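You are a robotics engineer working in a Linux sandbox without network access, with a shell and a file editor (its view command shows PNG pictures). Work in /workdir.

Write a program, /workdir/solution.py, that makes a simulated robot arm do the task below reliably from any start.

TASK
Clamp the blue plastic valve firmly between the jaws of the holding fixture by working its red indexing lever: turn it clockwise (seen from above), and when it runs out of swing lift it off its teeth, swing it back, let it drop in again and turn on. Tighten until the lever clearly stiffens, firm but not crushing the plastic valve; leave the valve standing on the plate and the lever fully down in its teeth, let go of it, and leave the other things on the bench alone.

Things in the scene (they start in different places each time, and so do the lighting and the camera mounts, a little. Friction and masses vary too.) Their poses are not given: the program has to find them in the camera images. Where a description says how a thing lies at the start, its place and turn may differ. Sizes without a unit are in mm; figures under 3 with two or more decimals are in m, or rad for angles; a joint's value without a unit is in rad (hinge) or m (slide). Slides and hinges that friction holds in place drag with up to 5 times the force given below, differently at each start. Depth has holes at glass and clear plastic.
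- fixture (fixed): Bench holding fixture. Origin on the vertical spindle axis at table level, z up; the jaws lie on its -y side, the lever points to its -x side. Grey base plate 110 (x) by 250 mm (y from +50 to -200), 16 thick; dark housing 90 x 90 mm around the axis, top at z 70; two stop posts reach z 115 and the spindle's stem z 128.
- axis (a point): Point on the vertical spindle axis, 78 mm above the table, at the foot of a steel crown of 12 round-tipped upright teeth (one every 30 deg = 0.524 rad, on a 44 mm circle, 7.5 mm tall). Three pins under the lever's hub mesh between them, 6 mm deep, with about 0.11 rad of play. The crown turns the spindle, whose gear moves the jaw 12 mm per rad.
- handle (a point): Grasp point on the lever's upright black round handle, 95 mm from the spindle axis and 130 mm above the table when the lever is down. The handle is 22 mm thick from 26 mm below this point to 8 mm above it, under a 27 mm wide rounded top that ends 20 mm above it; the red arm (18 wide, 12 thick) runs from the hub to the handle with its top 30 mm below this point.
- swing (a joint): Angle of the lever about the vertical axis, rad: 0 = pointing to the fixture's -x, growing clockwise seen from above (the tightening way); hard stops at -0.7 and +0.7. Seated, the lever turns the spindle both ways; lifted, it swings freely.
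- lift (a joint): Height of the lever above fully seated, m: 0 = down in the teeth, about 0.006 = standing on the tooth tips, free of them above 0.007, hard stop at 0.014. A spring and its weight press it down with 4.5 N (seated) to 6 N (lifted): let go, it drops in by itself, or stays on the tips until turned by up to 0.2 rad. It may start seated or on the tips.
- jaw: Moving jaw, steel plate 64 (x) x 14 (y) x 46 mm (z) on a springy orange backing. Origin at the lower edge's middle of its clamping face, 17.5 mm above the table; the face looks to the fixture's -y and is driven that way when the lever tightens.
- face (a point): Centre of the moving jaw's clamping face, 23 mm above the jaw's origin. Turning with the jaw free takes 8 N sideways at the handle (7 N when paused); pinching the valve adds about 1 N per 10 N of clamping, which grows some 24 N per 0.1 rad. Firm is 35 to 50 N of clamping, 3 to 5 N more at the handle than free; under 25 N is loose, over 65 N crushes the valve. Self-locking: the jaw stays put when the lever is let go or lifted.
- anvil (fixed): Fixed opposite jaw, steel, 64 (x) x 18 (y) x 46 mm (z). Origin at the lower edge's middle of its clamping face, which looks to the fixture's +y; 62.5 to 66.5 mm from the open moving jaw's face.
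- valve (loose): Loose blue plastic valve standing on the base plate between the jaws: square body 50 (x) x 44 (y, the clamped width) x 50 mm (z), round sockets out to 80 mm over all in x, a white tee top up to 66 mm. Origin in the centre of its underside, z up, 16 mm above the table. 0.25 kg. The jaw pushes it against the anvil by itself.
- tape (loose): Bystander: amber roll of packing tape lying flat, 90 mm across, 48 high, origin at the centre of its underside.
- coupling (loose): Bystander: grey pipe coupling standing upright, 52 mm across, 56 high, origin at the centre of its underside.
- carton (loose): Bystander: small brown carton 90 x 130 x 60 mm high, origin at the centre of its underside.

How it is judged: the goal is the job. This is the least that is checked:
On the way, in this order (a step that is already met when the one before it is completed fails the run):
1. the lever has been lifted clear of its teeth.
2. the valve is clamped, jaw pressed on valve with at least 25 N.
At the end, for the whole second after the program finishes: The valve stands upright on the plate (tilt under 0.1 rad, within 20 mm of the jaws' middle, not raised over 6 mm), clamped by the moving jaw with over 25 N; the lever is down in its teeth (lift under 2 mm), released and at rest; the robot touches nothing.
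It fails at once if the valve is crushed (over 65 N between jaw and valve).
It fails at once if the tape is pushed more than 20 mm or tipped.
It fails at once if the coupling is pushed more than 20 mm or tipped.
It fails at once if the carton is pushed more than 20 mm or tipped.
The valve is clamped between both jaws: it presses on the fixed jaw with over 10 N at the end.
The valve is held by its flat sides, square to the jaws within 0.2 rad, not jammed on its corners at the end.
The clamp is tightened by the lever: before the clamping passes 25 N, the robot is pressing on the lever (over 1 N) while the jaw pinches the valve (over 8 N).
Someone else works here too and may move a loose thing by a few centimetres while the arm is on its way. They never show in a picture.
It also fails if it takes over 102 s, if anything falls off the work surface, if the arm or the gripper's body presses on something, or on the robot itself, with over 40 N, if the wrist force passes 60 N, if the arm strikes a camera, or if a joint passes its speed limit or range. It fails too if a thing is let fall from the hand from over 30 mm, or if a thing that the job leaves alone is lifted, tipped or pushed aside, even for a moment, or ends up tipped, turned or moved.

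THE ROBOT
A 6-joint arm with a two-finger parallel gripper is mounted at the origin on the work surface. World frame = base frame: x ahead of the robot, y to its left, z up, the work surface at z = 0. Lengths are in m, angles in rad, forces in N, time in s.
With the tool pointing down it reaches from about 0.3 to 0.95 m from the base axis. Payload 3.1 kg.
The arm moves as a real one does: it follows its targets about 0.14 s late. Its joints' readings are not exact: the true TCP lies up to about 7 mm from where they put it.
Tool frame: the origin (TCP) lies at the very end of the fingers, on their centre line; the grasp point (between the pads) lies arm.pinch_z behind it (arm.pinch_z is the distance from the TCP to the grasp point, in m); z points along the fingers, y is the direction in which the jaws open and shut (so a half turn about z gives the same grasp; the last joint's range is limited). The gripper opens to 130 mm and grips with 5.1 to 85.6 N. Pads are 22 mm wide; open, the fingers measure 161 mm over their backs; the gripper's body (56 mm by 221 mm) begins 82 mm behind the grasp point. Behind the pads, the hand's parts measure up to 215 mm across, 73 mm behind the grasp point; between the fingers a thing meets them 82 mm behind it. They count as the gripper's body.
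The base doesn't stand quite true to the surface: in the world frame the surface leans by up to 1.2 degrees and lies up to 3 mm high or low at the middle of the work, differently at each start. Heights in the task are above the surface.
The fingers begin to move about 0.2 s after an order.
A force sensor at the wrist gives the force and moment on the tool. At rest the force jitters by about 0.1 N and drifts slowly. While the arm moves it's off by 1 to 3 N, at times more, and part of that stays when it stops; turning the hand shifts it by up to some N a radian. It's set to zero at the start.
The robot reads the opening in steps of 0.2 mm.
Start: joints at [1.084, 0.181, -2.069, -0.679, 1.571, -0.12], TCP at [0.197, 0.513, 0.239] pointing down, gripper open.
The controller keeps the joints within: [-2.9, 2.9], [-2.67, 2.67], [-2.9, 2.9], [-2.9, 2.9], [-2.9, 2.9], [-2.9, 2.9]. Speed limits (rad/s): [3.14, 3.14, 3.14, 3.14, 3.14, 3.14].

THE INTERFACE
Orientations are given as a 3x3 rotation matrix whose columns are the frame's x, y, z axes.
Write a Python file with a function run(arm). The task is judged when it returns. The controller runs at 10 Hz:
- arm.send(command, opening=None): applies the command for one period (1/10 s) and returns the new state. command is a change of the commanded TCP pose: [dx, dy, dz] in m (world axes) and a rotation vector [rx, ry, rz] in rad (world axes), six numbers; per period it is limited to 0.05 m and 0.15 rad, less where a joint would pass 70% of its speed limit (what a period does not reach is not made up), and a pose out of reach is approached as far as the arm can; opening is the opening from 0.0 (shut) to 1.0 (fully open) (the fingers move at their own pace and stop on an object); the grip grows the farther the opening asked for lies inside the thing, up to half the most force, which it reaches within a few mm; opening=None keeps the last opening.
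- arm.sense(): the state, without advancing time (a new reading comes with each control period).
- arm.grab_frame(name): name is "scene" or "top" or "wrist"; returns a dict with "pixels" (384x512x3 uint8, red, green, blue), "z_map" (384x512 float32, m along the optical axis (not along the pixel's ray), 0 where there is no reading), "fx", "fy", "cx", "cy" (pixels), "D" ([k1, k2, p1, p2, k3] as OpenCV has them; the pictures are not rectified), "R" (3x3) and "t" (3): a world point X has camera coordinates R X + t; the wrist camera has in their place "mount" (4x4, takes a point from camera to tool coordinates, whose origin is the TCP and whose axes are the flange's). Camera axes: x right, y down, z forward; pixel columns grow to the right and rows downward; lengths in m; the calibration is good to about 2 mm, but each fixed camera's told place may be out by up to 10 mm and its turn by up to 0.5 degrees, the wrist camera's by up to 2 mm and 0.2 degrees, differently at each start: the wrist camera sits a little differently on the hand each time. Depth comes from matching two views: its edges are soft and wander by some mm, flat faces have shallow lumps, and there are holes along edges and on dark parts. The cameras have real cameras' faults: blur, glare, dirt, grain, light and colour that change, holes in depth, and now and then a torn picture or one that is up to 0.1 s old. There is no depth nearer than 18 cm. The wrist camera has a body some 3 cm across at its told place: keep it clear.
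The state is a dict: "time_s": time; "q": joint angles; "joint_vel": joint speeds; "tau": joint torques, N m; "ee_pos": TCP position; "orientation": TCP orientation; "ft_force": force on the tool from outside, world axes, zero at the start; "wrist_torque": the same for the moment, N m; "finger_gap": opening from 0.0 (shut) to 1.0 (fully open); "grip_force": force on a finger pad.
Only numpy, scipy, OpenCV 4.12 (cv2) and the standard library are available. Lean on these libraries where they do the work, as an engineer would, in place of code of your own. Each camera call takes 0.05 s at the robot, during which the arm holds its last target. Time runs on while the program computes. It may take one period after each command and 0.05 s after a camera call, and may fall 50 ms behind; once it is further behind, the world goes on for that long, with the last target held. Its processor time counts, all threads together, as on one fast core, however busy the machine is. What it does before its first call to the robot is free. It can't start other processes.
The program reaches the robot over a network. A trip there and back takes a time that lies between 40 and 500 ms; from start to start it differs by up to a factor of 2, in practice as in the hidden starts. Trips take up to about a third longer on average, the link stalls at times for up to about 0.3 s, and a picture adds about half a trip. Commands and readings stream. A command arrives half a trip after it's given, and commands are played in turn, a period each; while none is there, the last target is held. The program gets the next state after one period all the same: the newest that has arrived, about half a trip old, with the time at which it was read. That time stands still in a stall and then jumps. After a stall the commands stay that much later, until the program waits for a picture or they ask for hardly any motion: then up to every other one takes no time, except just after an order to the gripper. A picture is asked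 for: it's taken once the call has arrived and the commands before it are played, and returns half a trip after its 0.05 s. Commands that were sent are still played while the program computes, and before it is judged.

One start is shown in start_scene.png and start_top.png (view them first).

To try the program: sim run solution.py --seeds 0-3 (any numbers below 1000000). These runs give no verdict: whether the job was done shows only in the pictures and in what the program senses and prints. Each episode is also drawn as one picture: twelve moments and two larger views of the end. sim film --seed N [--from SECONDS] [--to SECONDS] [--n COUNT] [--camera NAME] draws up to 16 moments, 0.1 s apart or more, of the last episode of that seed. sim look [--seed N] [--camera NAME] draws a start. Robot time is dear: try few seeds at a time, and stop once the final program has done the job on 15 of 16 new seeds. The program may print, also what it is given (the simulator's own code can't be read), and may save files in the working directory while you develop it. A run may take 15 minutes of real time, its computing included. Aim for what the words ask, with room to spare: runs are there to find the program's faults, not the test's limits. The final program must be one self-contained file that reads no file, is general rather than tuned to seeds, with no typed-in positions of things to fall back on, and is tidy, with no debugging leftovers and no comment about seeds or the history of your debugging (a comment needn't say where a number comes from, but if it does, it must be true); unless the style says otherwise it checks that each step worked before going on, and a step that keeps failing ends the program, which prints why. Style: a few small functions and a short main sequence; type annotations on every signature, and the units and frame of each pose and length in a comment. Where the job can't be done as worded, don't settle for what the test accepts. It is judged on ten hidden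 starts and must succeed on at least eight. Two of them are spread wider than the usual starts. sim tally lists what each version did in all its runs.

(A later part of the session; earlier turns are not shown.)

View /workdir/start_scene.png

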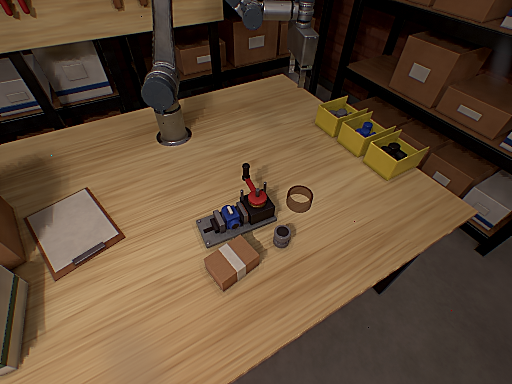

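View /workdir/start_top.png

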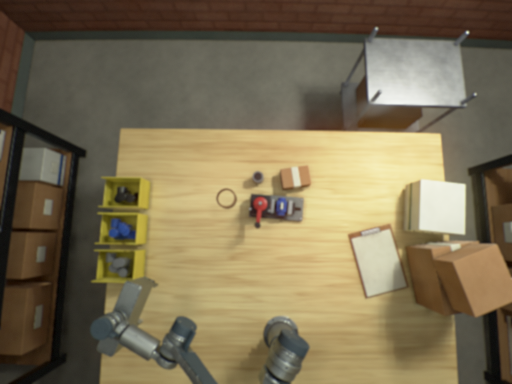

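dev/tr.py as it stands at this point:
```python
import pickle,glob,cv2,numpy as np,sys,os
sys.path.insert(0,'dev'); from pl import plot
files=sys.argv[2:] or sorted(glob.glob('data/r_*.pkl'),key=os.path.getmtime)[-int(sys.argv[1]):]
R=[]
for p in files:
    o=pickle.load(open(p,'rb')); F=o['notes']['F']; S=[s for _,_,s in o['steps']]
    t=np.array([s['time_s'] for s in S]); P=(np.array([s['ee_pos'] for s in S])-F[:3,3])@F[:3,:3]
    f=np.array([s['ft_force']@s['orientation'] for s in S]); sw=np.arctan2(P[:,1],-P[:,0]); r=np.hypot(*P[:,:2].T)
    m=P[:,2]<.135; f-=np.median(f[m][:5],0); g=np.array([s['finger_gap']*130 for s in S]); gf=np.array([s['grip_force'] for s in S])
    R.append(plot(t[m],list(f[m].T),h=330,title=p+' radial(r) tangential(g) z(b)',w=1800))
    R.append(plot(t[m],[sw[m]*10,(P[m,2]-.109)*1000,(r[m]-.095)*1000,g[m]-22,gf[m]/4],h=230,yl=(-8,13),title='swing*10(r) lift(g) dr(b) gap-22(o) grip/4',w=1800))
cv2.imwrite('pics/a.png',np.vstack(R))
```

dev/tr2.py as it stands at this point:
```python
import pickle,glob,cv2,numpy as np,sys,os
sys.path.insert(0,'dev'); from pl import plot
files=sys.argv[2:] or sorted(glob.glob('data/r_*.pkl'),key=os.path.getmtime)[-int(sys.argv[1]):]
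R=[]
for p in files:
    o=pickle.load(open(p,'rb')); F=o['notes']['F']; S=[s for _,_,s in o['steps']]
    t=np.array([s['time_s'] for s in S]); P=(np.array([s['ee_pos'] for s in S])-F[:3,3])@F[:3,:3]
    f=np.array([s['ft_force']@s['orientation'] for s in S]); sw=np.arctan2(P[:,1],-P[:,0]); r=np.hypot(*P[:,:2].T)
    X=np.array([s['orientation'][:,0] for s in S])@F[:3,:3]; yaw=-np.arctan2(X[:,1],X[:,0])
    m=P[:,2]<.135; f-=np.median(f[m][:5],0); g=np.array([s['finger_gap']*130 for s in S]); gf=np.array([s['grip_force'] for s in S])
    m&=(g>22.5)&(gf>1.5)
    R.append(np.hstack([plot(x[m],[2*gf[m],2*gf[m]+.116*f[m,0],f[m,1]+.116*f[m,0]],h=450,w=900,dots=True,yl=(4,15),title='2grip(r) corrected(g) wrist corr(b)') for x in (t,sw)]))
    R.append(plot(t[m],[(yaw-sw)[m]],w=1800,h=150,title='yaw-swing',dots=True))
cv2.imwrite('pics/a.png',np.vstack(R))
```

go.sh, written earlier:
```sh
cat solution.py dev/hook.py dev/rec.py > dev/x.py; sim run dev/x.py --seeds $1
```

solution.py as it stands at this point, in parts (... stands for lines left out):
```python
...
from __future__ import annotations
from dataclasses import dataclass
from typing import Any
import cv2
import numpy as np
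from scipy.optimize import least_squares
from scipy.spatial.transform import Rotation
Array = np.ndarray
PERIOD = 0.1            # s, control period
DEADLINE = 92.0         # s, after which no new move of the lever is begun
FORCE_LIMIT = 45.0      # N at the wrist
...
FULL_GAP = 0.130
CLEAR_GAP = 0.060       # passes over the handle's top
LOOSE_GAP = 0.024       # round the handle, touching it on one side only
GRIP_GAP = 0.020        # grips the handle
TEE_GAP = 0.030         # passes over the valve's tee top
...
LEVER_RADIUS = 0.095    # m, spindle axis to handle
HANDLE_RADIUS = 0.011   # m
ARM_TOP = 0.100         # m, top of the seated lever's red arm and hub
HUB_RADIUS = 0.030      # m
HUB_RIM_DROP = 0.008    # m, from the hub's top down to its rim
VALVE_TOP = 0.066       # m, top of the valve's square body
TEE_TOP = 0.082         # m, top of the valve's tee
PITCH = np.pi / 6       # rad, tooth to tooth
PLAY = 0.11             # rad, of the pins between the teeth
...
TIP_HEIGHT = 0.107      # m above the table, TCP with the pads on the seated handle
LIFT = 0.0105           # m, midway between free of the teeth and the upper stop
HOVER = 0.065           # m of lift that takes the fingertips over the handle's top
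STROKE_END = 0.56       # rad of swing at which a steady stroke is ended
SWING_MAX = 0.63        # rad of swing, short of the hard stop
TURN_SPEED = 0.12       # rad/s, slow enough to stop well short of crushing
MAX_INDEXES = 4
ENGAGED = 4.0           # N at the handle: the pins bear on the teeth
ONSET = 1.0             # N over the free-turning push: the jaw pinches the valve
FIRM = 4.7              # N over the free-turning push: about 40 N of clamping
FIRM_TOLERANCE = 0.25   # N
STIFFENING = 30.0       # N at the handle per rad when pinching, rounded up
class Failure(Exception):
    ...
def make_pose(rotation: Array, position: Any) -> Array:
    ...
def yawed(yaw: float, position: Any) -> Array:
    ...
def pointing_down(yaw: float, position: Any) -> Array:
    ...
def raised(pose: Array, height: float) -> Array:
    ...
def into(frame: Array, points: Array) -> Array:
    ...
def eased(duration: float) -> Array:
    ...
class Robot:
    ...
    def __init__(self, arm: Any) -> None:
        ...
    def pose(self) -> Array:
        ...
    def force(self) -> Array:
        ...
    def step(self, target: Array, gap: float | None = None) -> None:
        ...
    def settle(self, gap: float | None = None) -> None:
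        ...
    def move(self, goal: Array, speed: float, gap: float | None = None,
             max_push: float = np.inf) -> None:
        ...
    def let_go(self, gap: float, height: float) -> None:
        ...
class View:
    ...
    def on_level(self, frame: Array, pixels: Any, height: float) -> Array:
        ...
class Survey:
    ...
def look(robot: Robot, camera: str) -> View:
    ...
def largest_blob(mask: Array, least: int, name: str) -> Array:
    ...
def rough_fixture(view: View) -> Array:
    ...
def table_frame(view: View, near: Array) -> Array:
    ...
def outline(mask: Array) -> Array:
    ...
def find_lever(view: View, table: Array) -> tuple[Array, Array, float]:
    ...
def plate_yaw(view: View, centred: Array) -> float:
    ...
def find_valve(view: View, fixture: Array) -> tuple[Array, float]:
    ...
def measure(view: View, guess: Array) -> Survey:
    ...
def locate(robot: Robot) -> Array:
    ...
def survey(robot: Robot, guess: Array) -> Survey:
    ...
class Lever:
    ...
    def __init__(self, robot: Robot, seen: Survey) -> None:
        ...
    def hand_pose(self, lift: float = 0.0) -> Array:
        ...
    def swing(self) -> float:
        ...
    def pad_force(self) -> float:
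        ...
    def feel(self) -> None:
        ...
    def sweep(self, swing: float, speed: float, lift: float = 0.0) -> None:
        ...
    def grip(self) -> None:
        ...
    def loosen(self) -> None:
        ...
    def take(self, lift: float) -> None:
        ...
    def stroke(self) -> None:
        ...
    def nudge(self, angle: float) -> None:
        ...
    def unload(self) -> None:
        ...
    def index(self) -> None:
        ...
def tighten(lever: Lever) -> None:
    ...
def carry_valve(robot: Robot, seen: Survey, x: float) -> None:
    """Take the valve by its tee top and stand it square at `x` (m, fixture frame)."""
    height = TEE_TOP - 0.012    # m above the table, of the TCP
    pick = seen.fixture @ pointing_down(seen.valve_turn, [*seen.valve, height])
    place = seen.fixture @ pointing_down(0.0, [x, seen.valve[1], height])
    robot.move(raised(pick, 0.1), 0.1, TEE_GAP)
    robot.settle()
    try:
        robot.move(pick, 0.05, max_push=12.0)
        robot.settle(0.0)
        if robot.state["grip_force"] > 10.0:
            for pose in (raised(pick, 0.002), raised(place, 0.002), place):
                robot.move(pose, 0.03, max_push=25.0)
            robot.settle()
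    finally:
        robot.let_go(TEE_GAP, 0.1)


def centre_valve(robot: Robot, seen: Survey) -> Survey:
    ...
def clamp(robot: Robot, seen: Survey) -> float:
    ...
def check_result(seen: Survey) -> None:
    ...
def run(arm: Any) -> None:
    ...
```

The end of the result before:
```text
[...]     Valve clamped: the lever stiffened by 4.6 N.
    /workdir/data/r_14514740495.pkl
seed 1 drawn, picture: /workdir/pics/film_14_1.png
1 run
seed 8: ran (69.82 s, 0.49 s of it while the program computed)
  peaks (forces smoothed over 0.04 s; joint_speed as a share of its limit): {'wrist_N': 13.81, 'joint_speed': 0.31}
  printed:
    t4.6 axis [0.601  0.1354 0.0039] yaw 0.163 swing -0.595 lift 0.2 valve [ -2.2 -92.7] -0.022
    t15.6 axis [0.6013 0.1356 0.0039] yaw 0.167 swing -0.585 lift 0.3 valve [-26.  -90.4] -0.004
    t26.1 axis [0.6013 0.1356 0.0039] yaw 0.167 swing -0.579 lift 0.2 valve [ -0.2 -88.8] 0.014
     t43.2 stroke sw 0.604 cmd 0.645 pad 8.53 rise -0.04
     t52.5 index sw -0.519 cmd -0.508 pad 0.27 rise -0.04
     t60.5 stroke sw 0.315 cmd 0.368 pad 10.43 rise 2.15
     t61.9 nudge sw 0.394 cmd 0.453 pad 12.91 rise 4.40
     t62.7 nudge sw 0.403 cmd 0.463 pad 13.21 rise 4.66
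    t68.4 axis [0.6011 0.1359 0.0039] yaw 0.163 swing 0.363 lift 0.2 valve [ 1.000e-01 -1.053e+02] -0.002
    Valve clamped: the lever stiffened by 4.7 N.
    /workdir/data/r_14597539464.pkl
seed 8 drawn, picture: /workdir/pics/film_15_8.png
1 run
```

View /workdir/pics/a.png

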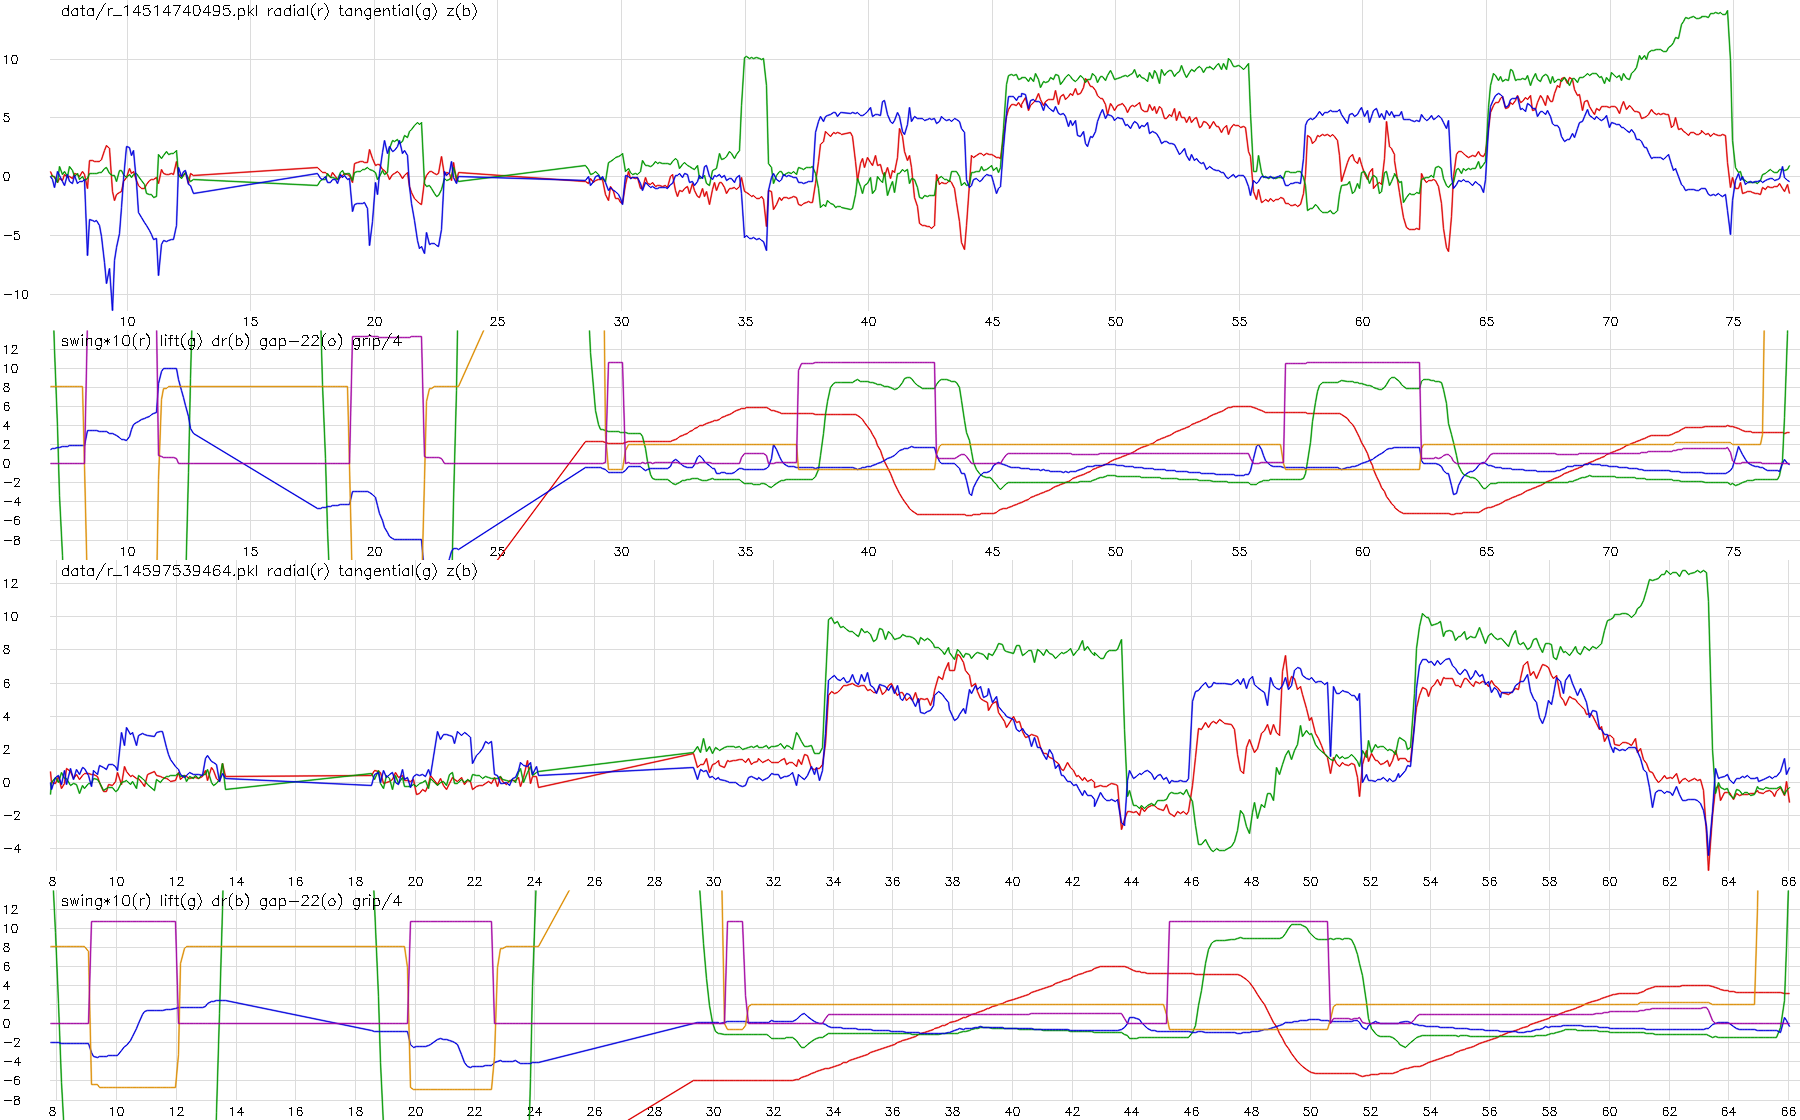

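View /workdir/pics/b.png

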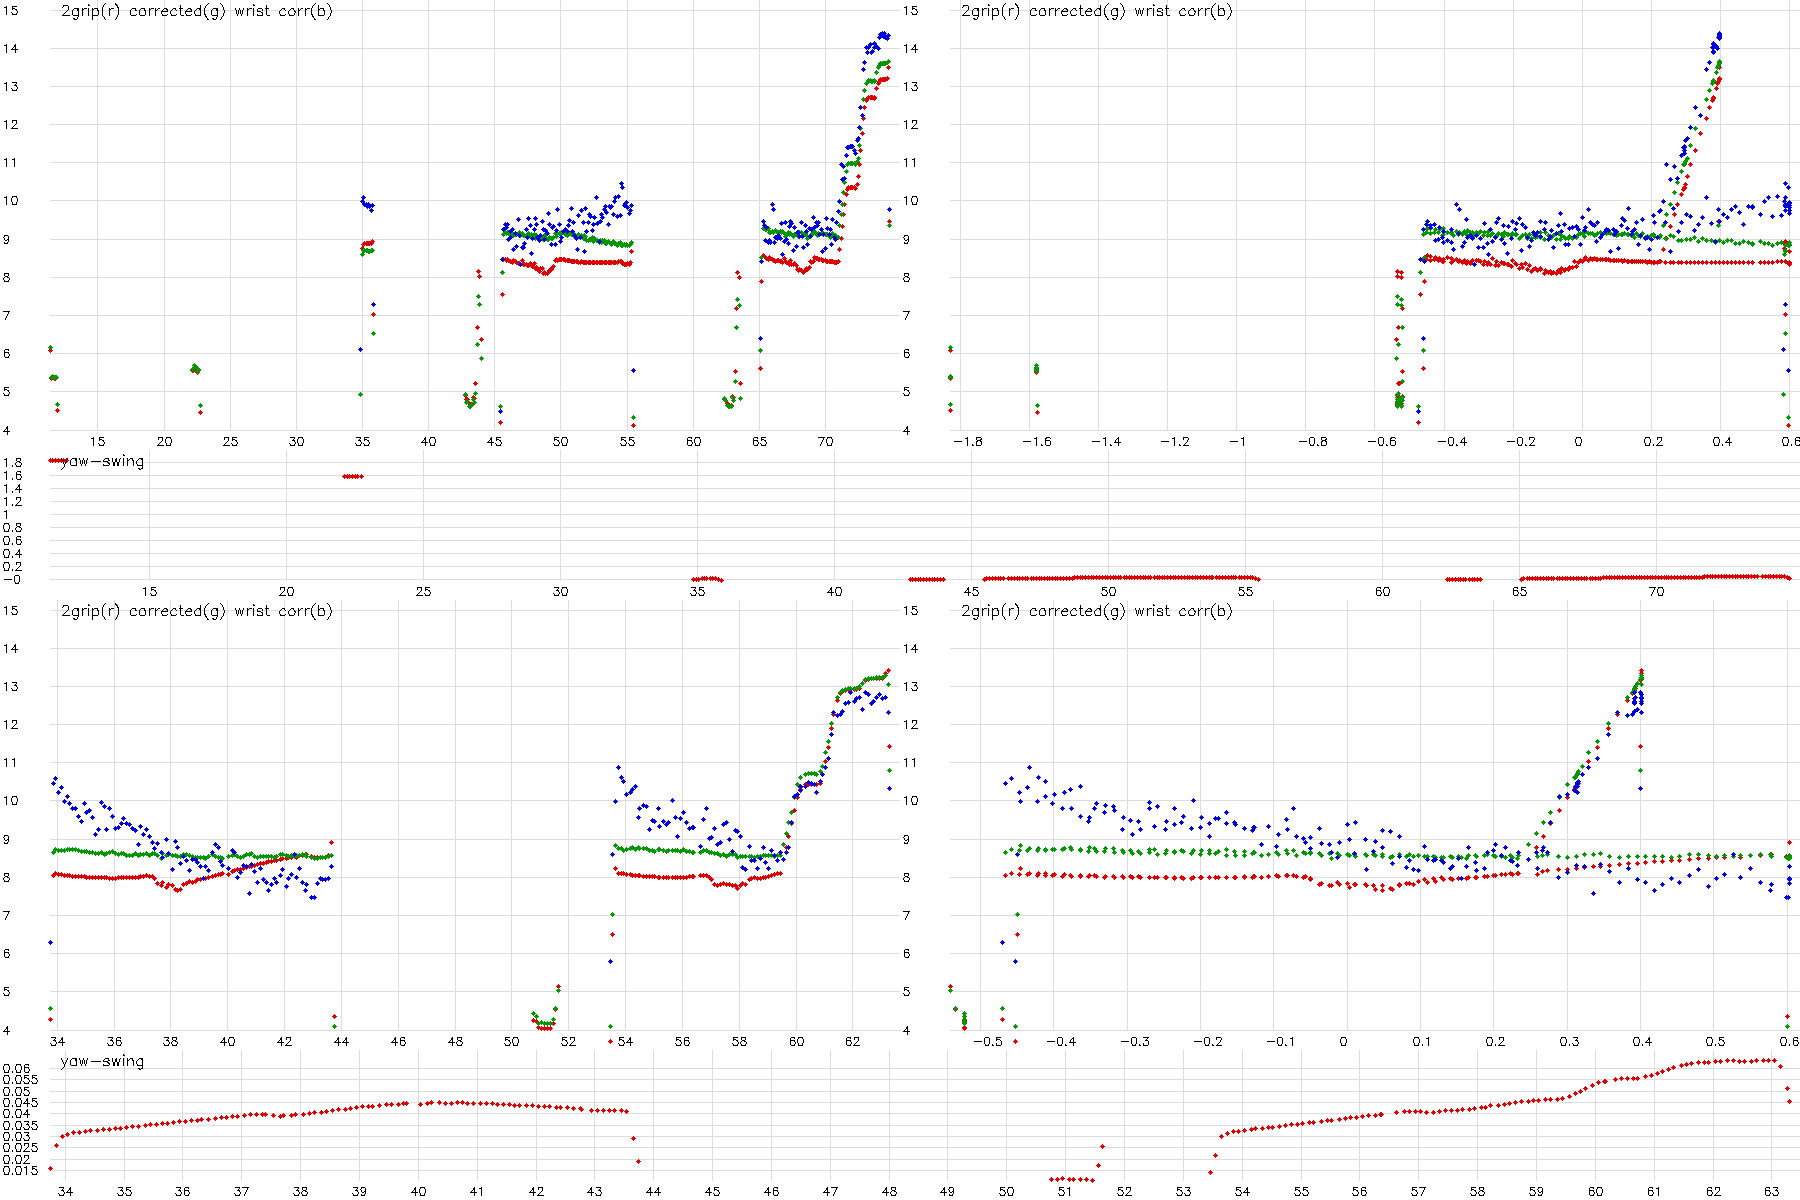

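```bash
cd /workdir; python3 - <<'E'
import pickle,numpy as np
np.set_printoptions(precision=1,suppress=True)
o=pickle.load(open('data/r_14514740495.pkl','rb'));F=o['notes']['F']
for c,op,s in o['steps']:
    if 7.7<s['time_s']<12.4: print('%.1f'%s['time_s'],op,(s['ee_pos']-F[:3,3])@F[:3,:3]*1e3,s['ft_force']@F[:3,:3],'%.1f %.1f'%(s['finger_gap']*130,s['grip_force']),s['wrist_torque']@F[:3,:3]*10)
E
sim film --seed 1 --from 7.8 --to 12.3 --n 8 --camera wrist
```

```text
7.8 None [  0.5 -96.9  77.2] [-2.7 -0.2  0.5] 30.1 0.0 [-0.1 -0.2 -0.1]
7.9 None [  0.5 -96.9  74. ] [-2.3  0.3 -0.3] 30.1 0.0 [-0.3 -0.1 -0.1]
8.0 0.0 [  0.5 -96.9  71.7] [-2.3  0.   0.4] 30.1 0.0 [-0.3 -0.1 -0.2]
8.1 None [  0.5 -96.9  70.6] [-2.5  0.5  0.3] 30.1 0.0 [-0.1  0.2  0.1]
8.2 None [  0.6 -96.9  70.2] [-2.1  0.3  0.3] 30.1 0.0 [ 0.1  0.  -0.1]
8.3 None [  0.6 -97.   70.1] [-2.3  0.6  0.1] 21.9 0.2 [-0.4  0.  -0.1]
8.4 None [  1.3 -98.5  70.6] [-3.6  0.5  6.6] 8.4 60.9 [2.3 3.  0.1]
8.5 None [  1.3 -98.4  70.6] [-1.1  0.1  3.5] 8.4 60.6 [-0.4 -2.4 -0.3]
8.6 None [  1.2 -98.4  70.6] [-1.2  0.1  3.6] 8.4 60.6 [-0.3 -2.7 -0.1]
8.7 None [  1.2 -98.4  70.6] [-1.2  0.1  3.6] 8.4 60.6 [-0.3 -2.6 -0. ]
8.8 None [  1.2 -98.4  70.6] [-1.2  0.1  3.6] 8.4 60.6 [-0.2 -2.6 -0.2]
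8.9 None [  1.2 -98.4  70.6] [-1.3  0.   4. ] 8.4 60.7 [-0.3 -2.6 -0.3]
9.0 None [  1.2 -98.4  70.6] [-1.   0.   4.9] 8.4 60.8 [-0.3 -3.6 -0.3]
9.1 None [  1.1 -98.4  70.6] [-0.3 -0.2  7.1] 8.4 60.9 [-0.6 -4.5 -0.3]
9.2 None [  1.  -98.4  70.6] [ 0.2 -0.3  8.9] 8.4 61.1 [-0.5 -5.6 -0.1]
9.3 None [  0.4 -98.2  70.6] [-0.1  0.2  7.6] 8.4 60.9 [-0.4 -4.9 -0.1]
9.4 None [  0.3 -98.2  70.6] [-3.7  0.3 11.2] 8.4 61.2 [-0.1  2.4  0. ]
9.5 None [  0.9 -98.1  70.6] [-4.6  0.2  7. ] 8.4 60.7 [-0.4  3.9 -0. ]
9.6 None [  2.6 -97.9  70.6] [-4.   0.8  5.9] 8.4 60.6 [0.2 3.1 0. ]
9.7 None [  6.3 -97.6  70.6] [-3.8 -0.1  4.7] 8.4 60.5 [ 0.2  3.  -0.1]
9.8 None [ 10.9 -96.9  70.6] [-3.7 -0.2  2.4] 8.4 60.3 [ 0.1  1.6 -0.1]
9.9 None [ 15.1 -96.4  70.6] [-2.9  0.1  0.1] 8.4 60.2 [-0.   0.8  0.2]
10.0 None [ 19.1 -95.5  70.6] [-2.6  0.4 -2.7] 8.4 60.0 [-0.1 -0.2 -0.2]
10.1 None [ 22.8 -95.2  70.9] [-1.8  0.2 -2.7] 8.4 60.0 [-0.2 -0.3 -0.2]
10.2 None [ 24.4 -95.5  71.2] [-2.2  0.4 -2. ] 8.4 60.0 [-0.1 -0.2 -0.3]
10.3 None [ 25.3 -95.8  71.3] [-2.1  0.2 -2.4] 8.4 60.0 [-0.2 -0.1  0.1]
10.4 None [ 25.3 -96.   70.5] [-2.8  0.1  0.4] 8.4 60.2 [ 0.1  1.1 -0. ]
10.5 None [ 25.9 -96.1  70.5] [-3.2  0.4  2.9] 8.4 60.4 [0.1 2.1 0.1]
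10.6 None [ 26.2 -96.1  70.5] [-3.5  0.7  3.3] 8.4 60.5 [0.5 2.7 0. ]
10.7 None [ 26.4 -96.2  70.4] [-3.5  1.1  3.7] 8.4 60.6 [ 1.7  2.6 -0. ]
10.8 None [ 26.4 -96.3  70.4] [-3.2  1.8  4. ] 8.4 60.6 [ 2.6  2.3 -0.2]
10.9 None [ 26.5 -96.4  70.4] [-2.9  1.9  4.4] 8.4 60.7 [ 3.1  1.5 -0.1]
11.0 0.23076923076923075 [ 26.6 -96.5  70.4] [-2.7  1.9  4.7] 8.4 60.7 [ 3.2  1.3 -0. ]
11.1 None [ 26.6 -96.7  70.4] [-2.8  2.2  5.2] 8.4 60.7 [ 3.6  1.1 -0.1]
11.2 None [ 26.6 -96.8  70.4] [-2.6  2.1  5.1] 8.4 60.7 [ 3.7  1.2 -0.1]
11.3 None [ 26.9 -99.9  70.8] [-3.1 -1.4  8.3] 20.3 3.6 [-4.3  1.7  0.1]
11.4 None [  26.8 -101.2   70.7] [-1.9 -1.1  5.6] 28.8 3.0 [-2.8 -0.4  0.1]
11.5 None [  26.8 -101.5   70.7] [-2.3 -1.3  5.3] 29.9 2.7 [-3.   0.2 -0. ]
11.6 None [  26.8 -101.5   70.7] [-2.3 -1.7  5.4] 29.9 2.7 [-3.1  0.4 -0.1]
11.7 None [  26.8 -101.5   70.7] [-2.4 -1.4  5.3] 30.1 2.7 [-3.   0.3 -0.1]
11.8 None [  26.8 -101.5   70.7] [-2.3 -1.5  5.2] 30.1 2.7 [-2.9  0.3 -0.1]
11.9 None [  26.8 -101.5   70.7] [-2.3 -1.5  5.2] 30.1 2.7 [-3.1  0.4 -0.1]
12.0 None [  26.8 -101.5   70.7] [-1.2 -1.8  4. ] 30.1 2.3 [-3.1 -2.   0.1]
12.1 None [  25.4 -100.7   71.3] [-2.3  0.2 -0.9] 30.1 0.0 [-0.1 -0.   0. ]
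12.2 None [ 24.9 -99.7  77.1] [-2.5  0.5 -0.1] 30.1 0.0 [ 0.1  0.2 -0.1]
12.3 None [ 25.4 -98.8  85.7] [-2.4  0.3 -0.6] 30.1 0.0 [-0.3  0.1 -0.1]
12.4 None [ 25.7 -97.8  96. ] [-2.1  0.1 -0.7] 30.1 0.0 [-0.2  0.1  0. ]
picture: /workdir/pics/part_4_1.png
```

```bash
cd /workdir; sed -i 's/height = TEE_TOP - 0.012 /height = TEE_TOP - 0.007 /' solution.py
cat > dev/ret.py <<'E'

_t=tighten
def tighten(lever):
    _t(lever); c=lever.command; s=lever.swing(); lever.unload()
    for _ in range(20): lever.robot.step(lever.robot.target)
    for d in (-.05,-.03,-.015,0,.01):
        lever.sweep(c+d,.1); print('re-engage: past end %.3f pad %.2f'%(lever.swing()-s,lever.pad_force()))
E
cat solution.py dev/hook.py dev/disp.py dev/ret.py dev/rec.py > dev/x.py; sim run dev/x.py --seeds 1; python3 dev/tr.py 1
```

View /workdir/pics/a.png

```text
seed 1: ran (89.78 s, 0.55 s of it while the program computed)
  peaks (forces smoothed over 0.04 s; joint_speed as a share of its limit): {'wrist_N': 16.32, 'joint_speed': 0.34}
  printed:
    t3.8 axis [0.5037 0.2547 0.0085] yaw 0.267 swing 0.234 lift 5.3 valve [  0.5 -95.7] 0.021
    t14.7 axis [0.5039 0.2548 0.0085] yaw 0.263 swing 0.230 lift 5.2 valve [ 27.  -93.2] -0.001
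    t25.6 axis [0.504  0.2549 0.0085] yaw 0.259 swing 0.226 lift 5.2 valve [  1.  -89.1] -0.024
     t35.5 stroke sw 0.593 cmd 0.610 pad 8.89 rise 0.00
     t44.9 index sw -0.520 cmd -0.520 pad 0.52 rise 0.00
     t55.1 stroke sw 0.592 cmd 0.632 pad 8.35 rise -0.09
     t64.2 index sw -0.518 cmd -0.521 pad 0.49 rise -0.09
     t72.0 stroke sw 0.287 cmd 0.331 pad 10.39 rise 1.99
     t73.5 nudge sw 0.370 cmd 0.422 pad 12.72 rise 4.22
     t74.5 nudge sw 0.385 cmd 0.438 pad 13.13 rise 4.62
    re-engage: past end -0.008 pad 4.57
    re-engage: past end -0.002 pad 10.46
    re-engage: past end 0.005 pad 13.30
    re-engage: past end 0.019 pad 13.72
    re-engage: past end 0.028 pad 13.97
    t88.3 axis [0.5043 0.2548 0.0086] yaw 0.267 swing 0.402 lift -0.7 valve [  -0.3 -103.9] -0.009
    Valve clamped: the lever stiffened by 4.6 N.
    /workdir/data/r_14733460811.pkl
seed 1 drawn, picture: /workdir/pics/film_16_1.png
1 run
```

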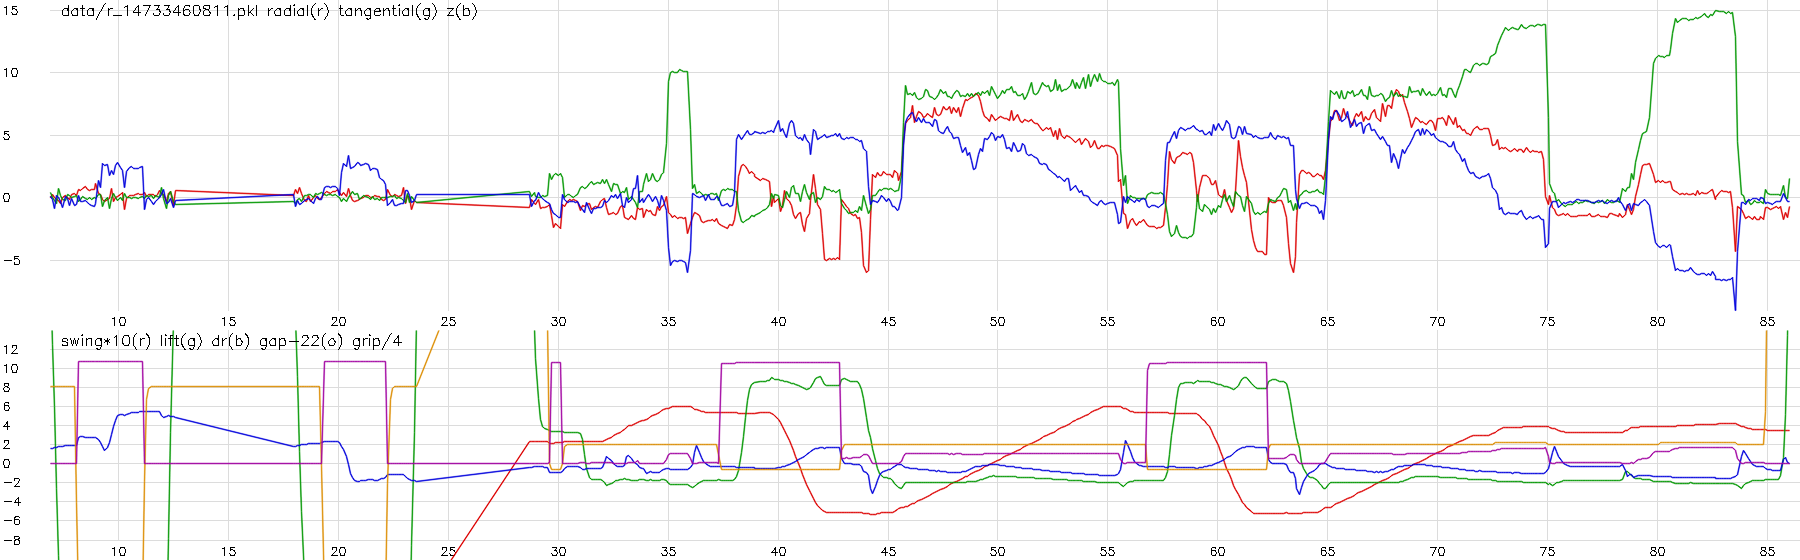

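```bash
cd /workdir; awk 'length>104' solution.py; sh dev/go.sh 100-107; python3 dev/tr2.py 8; python3 -c "
import cv2,numpy as np
I=cv2.imread('pics/a.png'); T=[I[600*i:600*i+450,900:] for i in range(8)]
cv2.imwrite('pics/b.png',np.vstack([np.hstack(T[i:i+2]) for i in range(0,8,2)]))"
```

View /workdir/pics/b.png

```text
seed 100: ran (57.13 s, 0.35 s of it while the program computed)
  peaks (forces smoothed over 0.04 s; joint_speed as a share of its limit): {'wrist_N': 17.39, 'joint_speed': 0.25}
  printed:
    t4.8 axis [ 0.5818 -0.0245  0.001 ] yaw -0.282 swing -0.042 lift 0.8 valve [  2.2 -95.5] -0.027
     t17.2 stroke sw 0.597 cmd 0.618 pad 8.57 rise -0.09
     t26.3 index sw -0.516 cmd -0.515 pad 0.00 rise -0.09
     t36.6 stroke sw 0.600 cmd 0.637 pad 8.41 rise 0.01
     t45.7 index sw -0.513 cmd -0.512 pad 0.00 rise 0.01
     t48.5 stroke sw -0.282 cmd -0.248 pad 10.11 rise 2.06
     t50.0 nudge sw -0.202 cmd -0.160 pad 11.61 rise 4.08
     t50.9 nudge sw -0.184 cmd -0.140 pad 11.90 rise 4.63
    t55.7 axis [ 0.5818 -0.0245  0.001 ] yaw -0.278 swing -0.211 lift 0.9 valve [   1.8 -104.6] -0.008
    Valve clamped: the lever stiffened by 4.6 N.
    /workdir/data/r_14809288177.pkl
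seed 101: ran (56.58 s, 0.26 s of it while the program computed)
  peaks (forces smoothed over 0.04 s; joint_speed as a share of its limit): {'wrist_N': 17.36, 'joint_speed': 0.25}
  printed:
    t4.6 axis [0.632  0.1244 0.0027] yaw 0.053 swing 0.005 lift 0.4 valve [  3.3 -94.6] 0.021
     t16.9 stroke sw 0.606 cmd 0.629 pad 8.97 rise -0.02
     t26.1 index sw -0.508 cmd -0.506 pad 0.00 rise -0.02
     t36.6 stroke sw 0.606 cmd 0.646 pad 8.92 rise 0.26
     t45.8 index sw -0.509 cmd -0.507 pad 0.00 rise 0.26
     t47.7 stroke sw -0.382 cmd -0.351 pad 10.01 rise 2.13
     t49.1 nudge sw -0.307 cmd -0.265 pad 11.81 rise 4.11
     t50.1 nudge sw -0.290 cmd -0.245 pad 12.23 rise 4.58
    t55.1 axis [0.6322 0.1245 0.0027] yaw 0.057 swing -0.337 lift 0.2 valve [   3.2 -103.2] -0.010
    Valve clamped: the lever stiffened by 4.6 N.
    /workdir/data/r_14797524228.pkl
seed 102: ran (57.84 s, 0.35 s of it while the program computed)
  peaks (forces smoothed over 0.04 s; joint_speed as a share of its limit): {'wrist_N': 17.36, 'joint_speed': 0.26}
  printed:
    t4.7 axis [0.5688 0.0609 0.0006] yaw -0.123 swing 0.049 lift 0.1 valve [  3.7 -94.3] -0.047
     t16.8 stroke sw 0.592 cmd 0.625 pad 9.26 rise -0.06
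     t26.1 index sw -0.526 cmd -0.521 pad 0.61 rise -0.06
     t36.4 stroke sw 0.600 cmd 0.643 pad 8.82 rise -0.09
     t45.5 index sw -0.518 cmd -0.512 pad 0.62 rise -0.09
     t48.8 stroke sw -0.242 cmd -0.200 pad 10.29 rise 1.76
     t50.3 nudge sw -0.152 cmd -0.102 pad 11.86 rise 4.06
     t51.3 nudge sw -0.134 cmd -0.081 pad 12.31 rise 4.55
    t56.4 axis [0.569  0.0607 0.0006] yaw -0.127 swing -0.191 lift -0.0 valve [   5.  -104.9] 0.001
    Valve clamped: the lever stiffened by 4.5 N.
    /workdir/data/r_14797525826.pkl
seed 103: ran (61.13 s, 0.33 s of it while the program computed)
  peaks (forces smoothed over 0.04 s; joint_speed as a share of its limit): {'wrist_N': 17.03, 'joint_speed': 0.25}
  printed:
    t4.9 axis [ 0.5299 -0.075   0.001 ] yaw 0.216 swing -0.297 lift 5.7 valve [  1.5 -92.5] 0.005
     t19.5 stroke sw 0.602 cmd 0.627 pad 7.94 rise -0.02
     t28.6 index sw -0.514 cmd -0.511 pad 0.26 rise -0.02
     t38.8 stroke sw 0.598 cmd 0.629 pad 7.99 rise -0.04
     t47.9 index sw -0.516 cmd -0.514 pad 0.26 rise -0.04
     t52.2 stroke sw -0.094 cmd -0.070 pad 9.97 rise 2.01
     t53.7 nudge sw -0.013 cmd 0.019 pad 12.02 rise 4.19
     t54.7 nudge sw 0.003 cmd 0.036 pad 12.39 rise 4.59
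    t59.7 axis [ 0.5299 -0.0747  0.0011] yaw 0.212 swing -0.046 lift -0.2 valve [   1.5 -105.7] 0.001
    Valve clamped: the lever stiffened by 4.6 N.
    /workdir/data/r_14802578729.pkl
seed 104: ran (58.63 s, 0.32 s of it while the program computed)
  peaks (forces smoothed over 0.04 s; joint_speed as a share of its limit): {'wrist_N': 16.48, 'joint_speed': 0.25}
  printed:
    t4.7 axis [0.6611 0.1635 0.0061] yaw -0.229 swing 0.237 lift 5.6 valve [  1.6 -89.7] 0.002
     t14.6 stroke sw 0.590 cmd 0.609 pad 9.46 rise 0.00
     t23.8 index sw -0.528 cmd -0.523 pad 0.07 rise 0.00
     t34.2 stroke sw 0.607 cmd 0.641 pad 8.62 rise -0.09
     t43.4 index sw -0.509 cmd -0.506 pad 0.00 rise -0.09
     t50.2 stroke sw 0.192 cmd 0.238 pad 11.10 rise 2.25
     t51.6 nudge sw 0.269 cmd 0.320 pad 13.42 rise 4.50
    t57.2 axis [0.6611 0.1634 0.006 ] yaw -0.229 swing 0.244 lift -0.2 valve [   1.7 -103.6] -0.011
    Valve clamped: the lever stiffened by 4.5 N.
    /workdir/data/r_14857716360.pkl
seed 105: ran (58.06 s, 0.33 s of it while the program computed)
  peaks (forces smoothed over 0.04 s; joint_speed as a share of its limit): {'wrist_N': 14.16, 'joint_speed': 0.23}
  printed:
    t3.8 axis [0.5668 0.1804 0.0097] yaw 0.006 swing 0.072 lift -0.4 valve [  1.1 -93.4] 0.006
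     t15.8 stroke sw 0.604 cmd 0.636 pad 8.95 rise -0.05
     t25.0 index sw -0.517 cmd -0.509 pad 0.20 rise -0.05
     t35.2 stroke sw 0.607 cmd 0.643 pad 8.97 rise -0.01
     t44.9 index sw -0.509 cmd -0.505 pad 0.20 rise -0.01
     t49.1 stroke sw -0.123 cmd -0.085 pad 9.60 rise 1.97
     t50.5 nudge sw -0.043 cmd 0.006 pad 12.15 rise 4.22
     t51.4 nudge sw -0.029 cmd 0.022 pad 12.61 rise 4.63
    t56.6 axis [0.5668 0.1803 0.0097] yaw -0.002 swing -0.100 lift -0.4 valve [   2.1 -104.9] 0.001
    Valve clamped: the lever stiffened by 4.6 N.
    /workdir/data/r_14858821816.pkl
seed 106: ran (49.3 s, 0.34 s of it while the program computed)
  peaks (forces smoothed over 0.04 s; joint_speed as a share of its limit): {'wrist_N': 14.85, 'joint_speed': 0.36}
  printed:
    t4.9 axis [0.5596 0.0442 0.0042] yaw -0.023 swing -0.568 lift -0.0 valve [ -2.  -95.5] -0.081
     t21.9 stroke sw 0.593 cmd 0.644 pad 8.81 rise 0.06
     t31.1 index sw -0.534 cmd -0.519 pad 0.20 rise 0.06
     t40.1 stroke sw 0.406 cmd 0.465 pad 10.84 rise 2.25
     t41.4 nudge sw 0.482 cmd 0.546 pad 13.23 rise 4.45
     t42.4 nudge sw 0.490 cmd 0.555 pad 13.48 rise 4.69
    t47.9 axis [0.5596 0.0443 0.0041] yaw -0.031 swing 0.440 lift -0.0 valve [  -0.9 -105.4] -0.001
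    Valve clamped: the lever stiffened by 4.7 N.
    /workdir/data/r_14850251344.pkl
seed 107: ran (58.22 s, 0.32 s of it while the program computed)
  peaks (forces smoothed over 0.04 s; joint_speed as a share of its limit): {'wrist_N': 16.88, 'joint_speed': 0.24}
  printed:
    t4.7 axis [0.5465 0.0581 0.0041] yaw 0.142 swing 0.058 lift -0.1 valve [ -2.9 -89.8] -0.035
     t16.4 stroke sw 0.601 cmd 0.622 pad 7.86 rise -0.06
     t25.5 index sw -0.507 cmd -0.512 pad 0.41 rise -0.06
     t35.8 stroke sw 0.609 cmd 0.640 pad 8.25 rise -0.04
     t45.2 index sw -0.498 cmd -0.504 pad 0.40 rise -0.04
     t49.5 stroke sw -0.097 cmd -0.072 pad 10.08 rise 1.90
     t51.0 nudge sw -0.013 cmd 0.022 pad 12.24 rise 4.19
     t51.9 nudge sw 0.002 cmd 0.038 pad 12.64 rise 4.62
    t56.8 axis [0.5465 0.0581 0.004 ] yaw 0.138 swing -0.045 lift -0.0 valve [  -1.9 -106.2] 0.003
    Valve clamped: the lever stiffened by 4.6 N.
    /workdir/data/r_14864330121.pkl
seed 100 drawn, picture: /workdir/pics/film_24_100.png
seed 101 drawn, picture: /workdir/pics/film_24_101.png
seed 102 drawn, picture: /workdir/pics/film_24_102.png
seed 103 drawn, picture: /workdir/pics/film_24_103.png
seed 104 drawn, picture: /workdir/pics/film_24_104.png
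seed 105 drawn, picture: /workdir/pics/film_24_105.png
seed 106 drawn, picture: /workdir/pics/film_24_106.png
seed 107 drawn, picture: /workdir/pics/film_24_107.png
8 run
```

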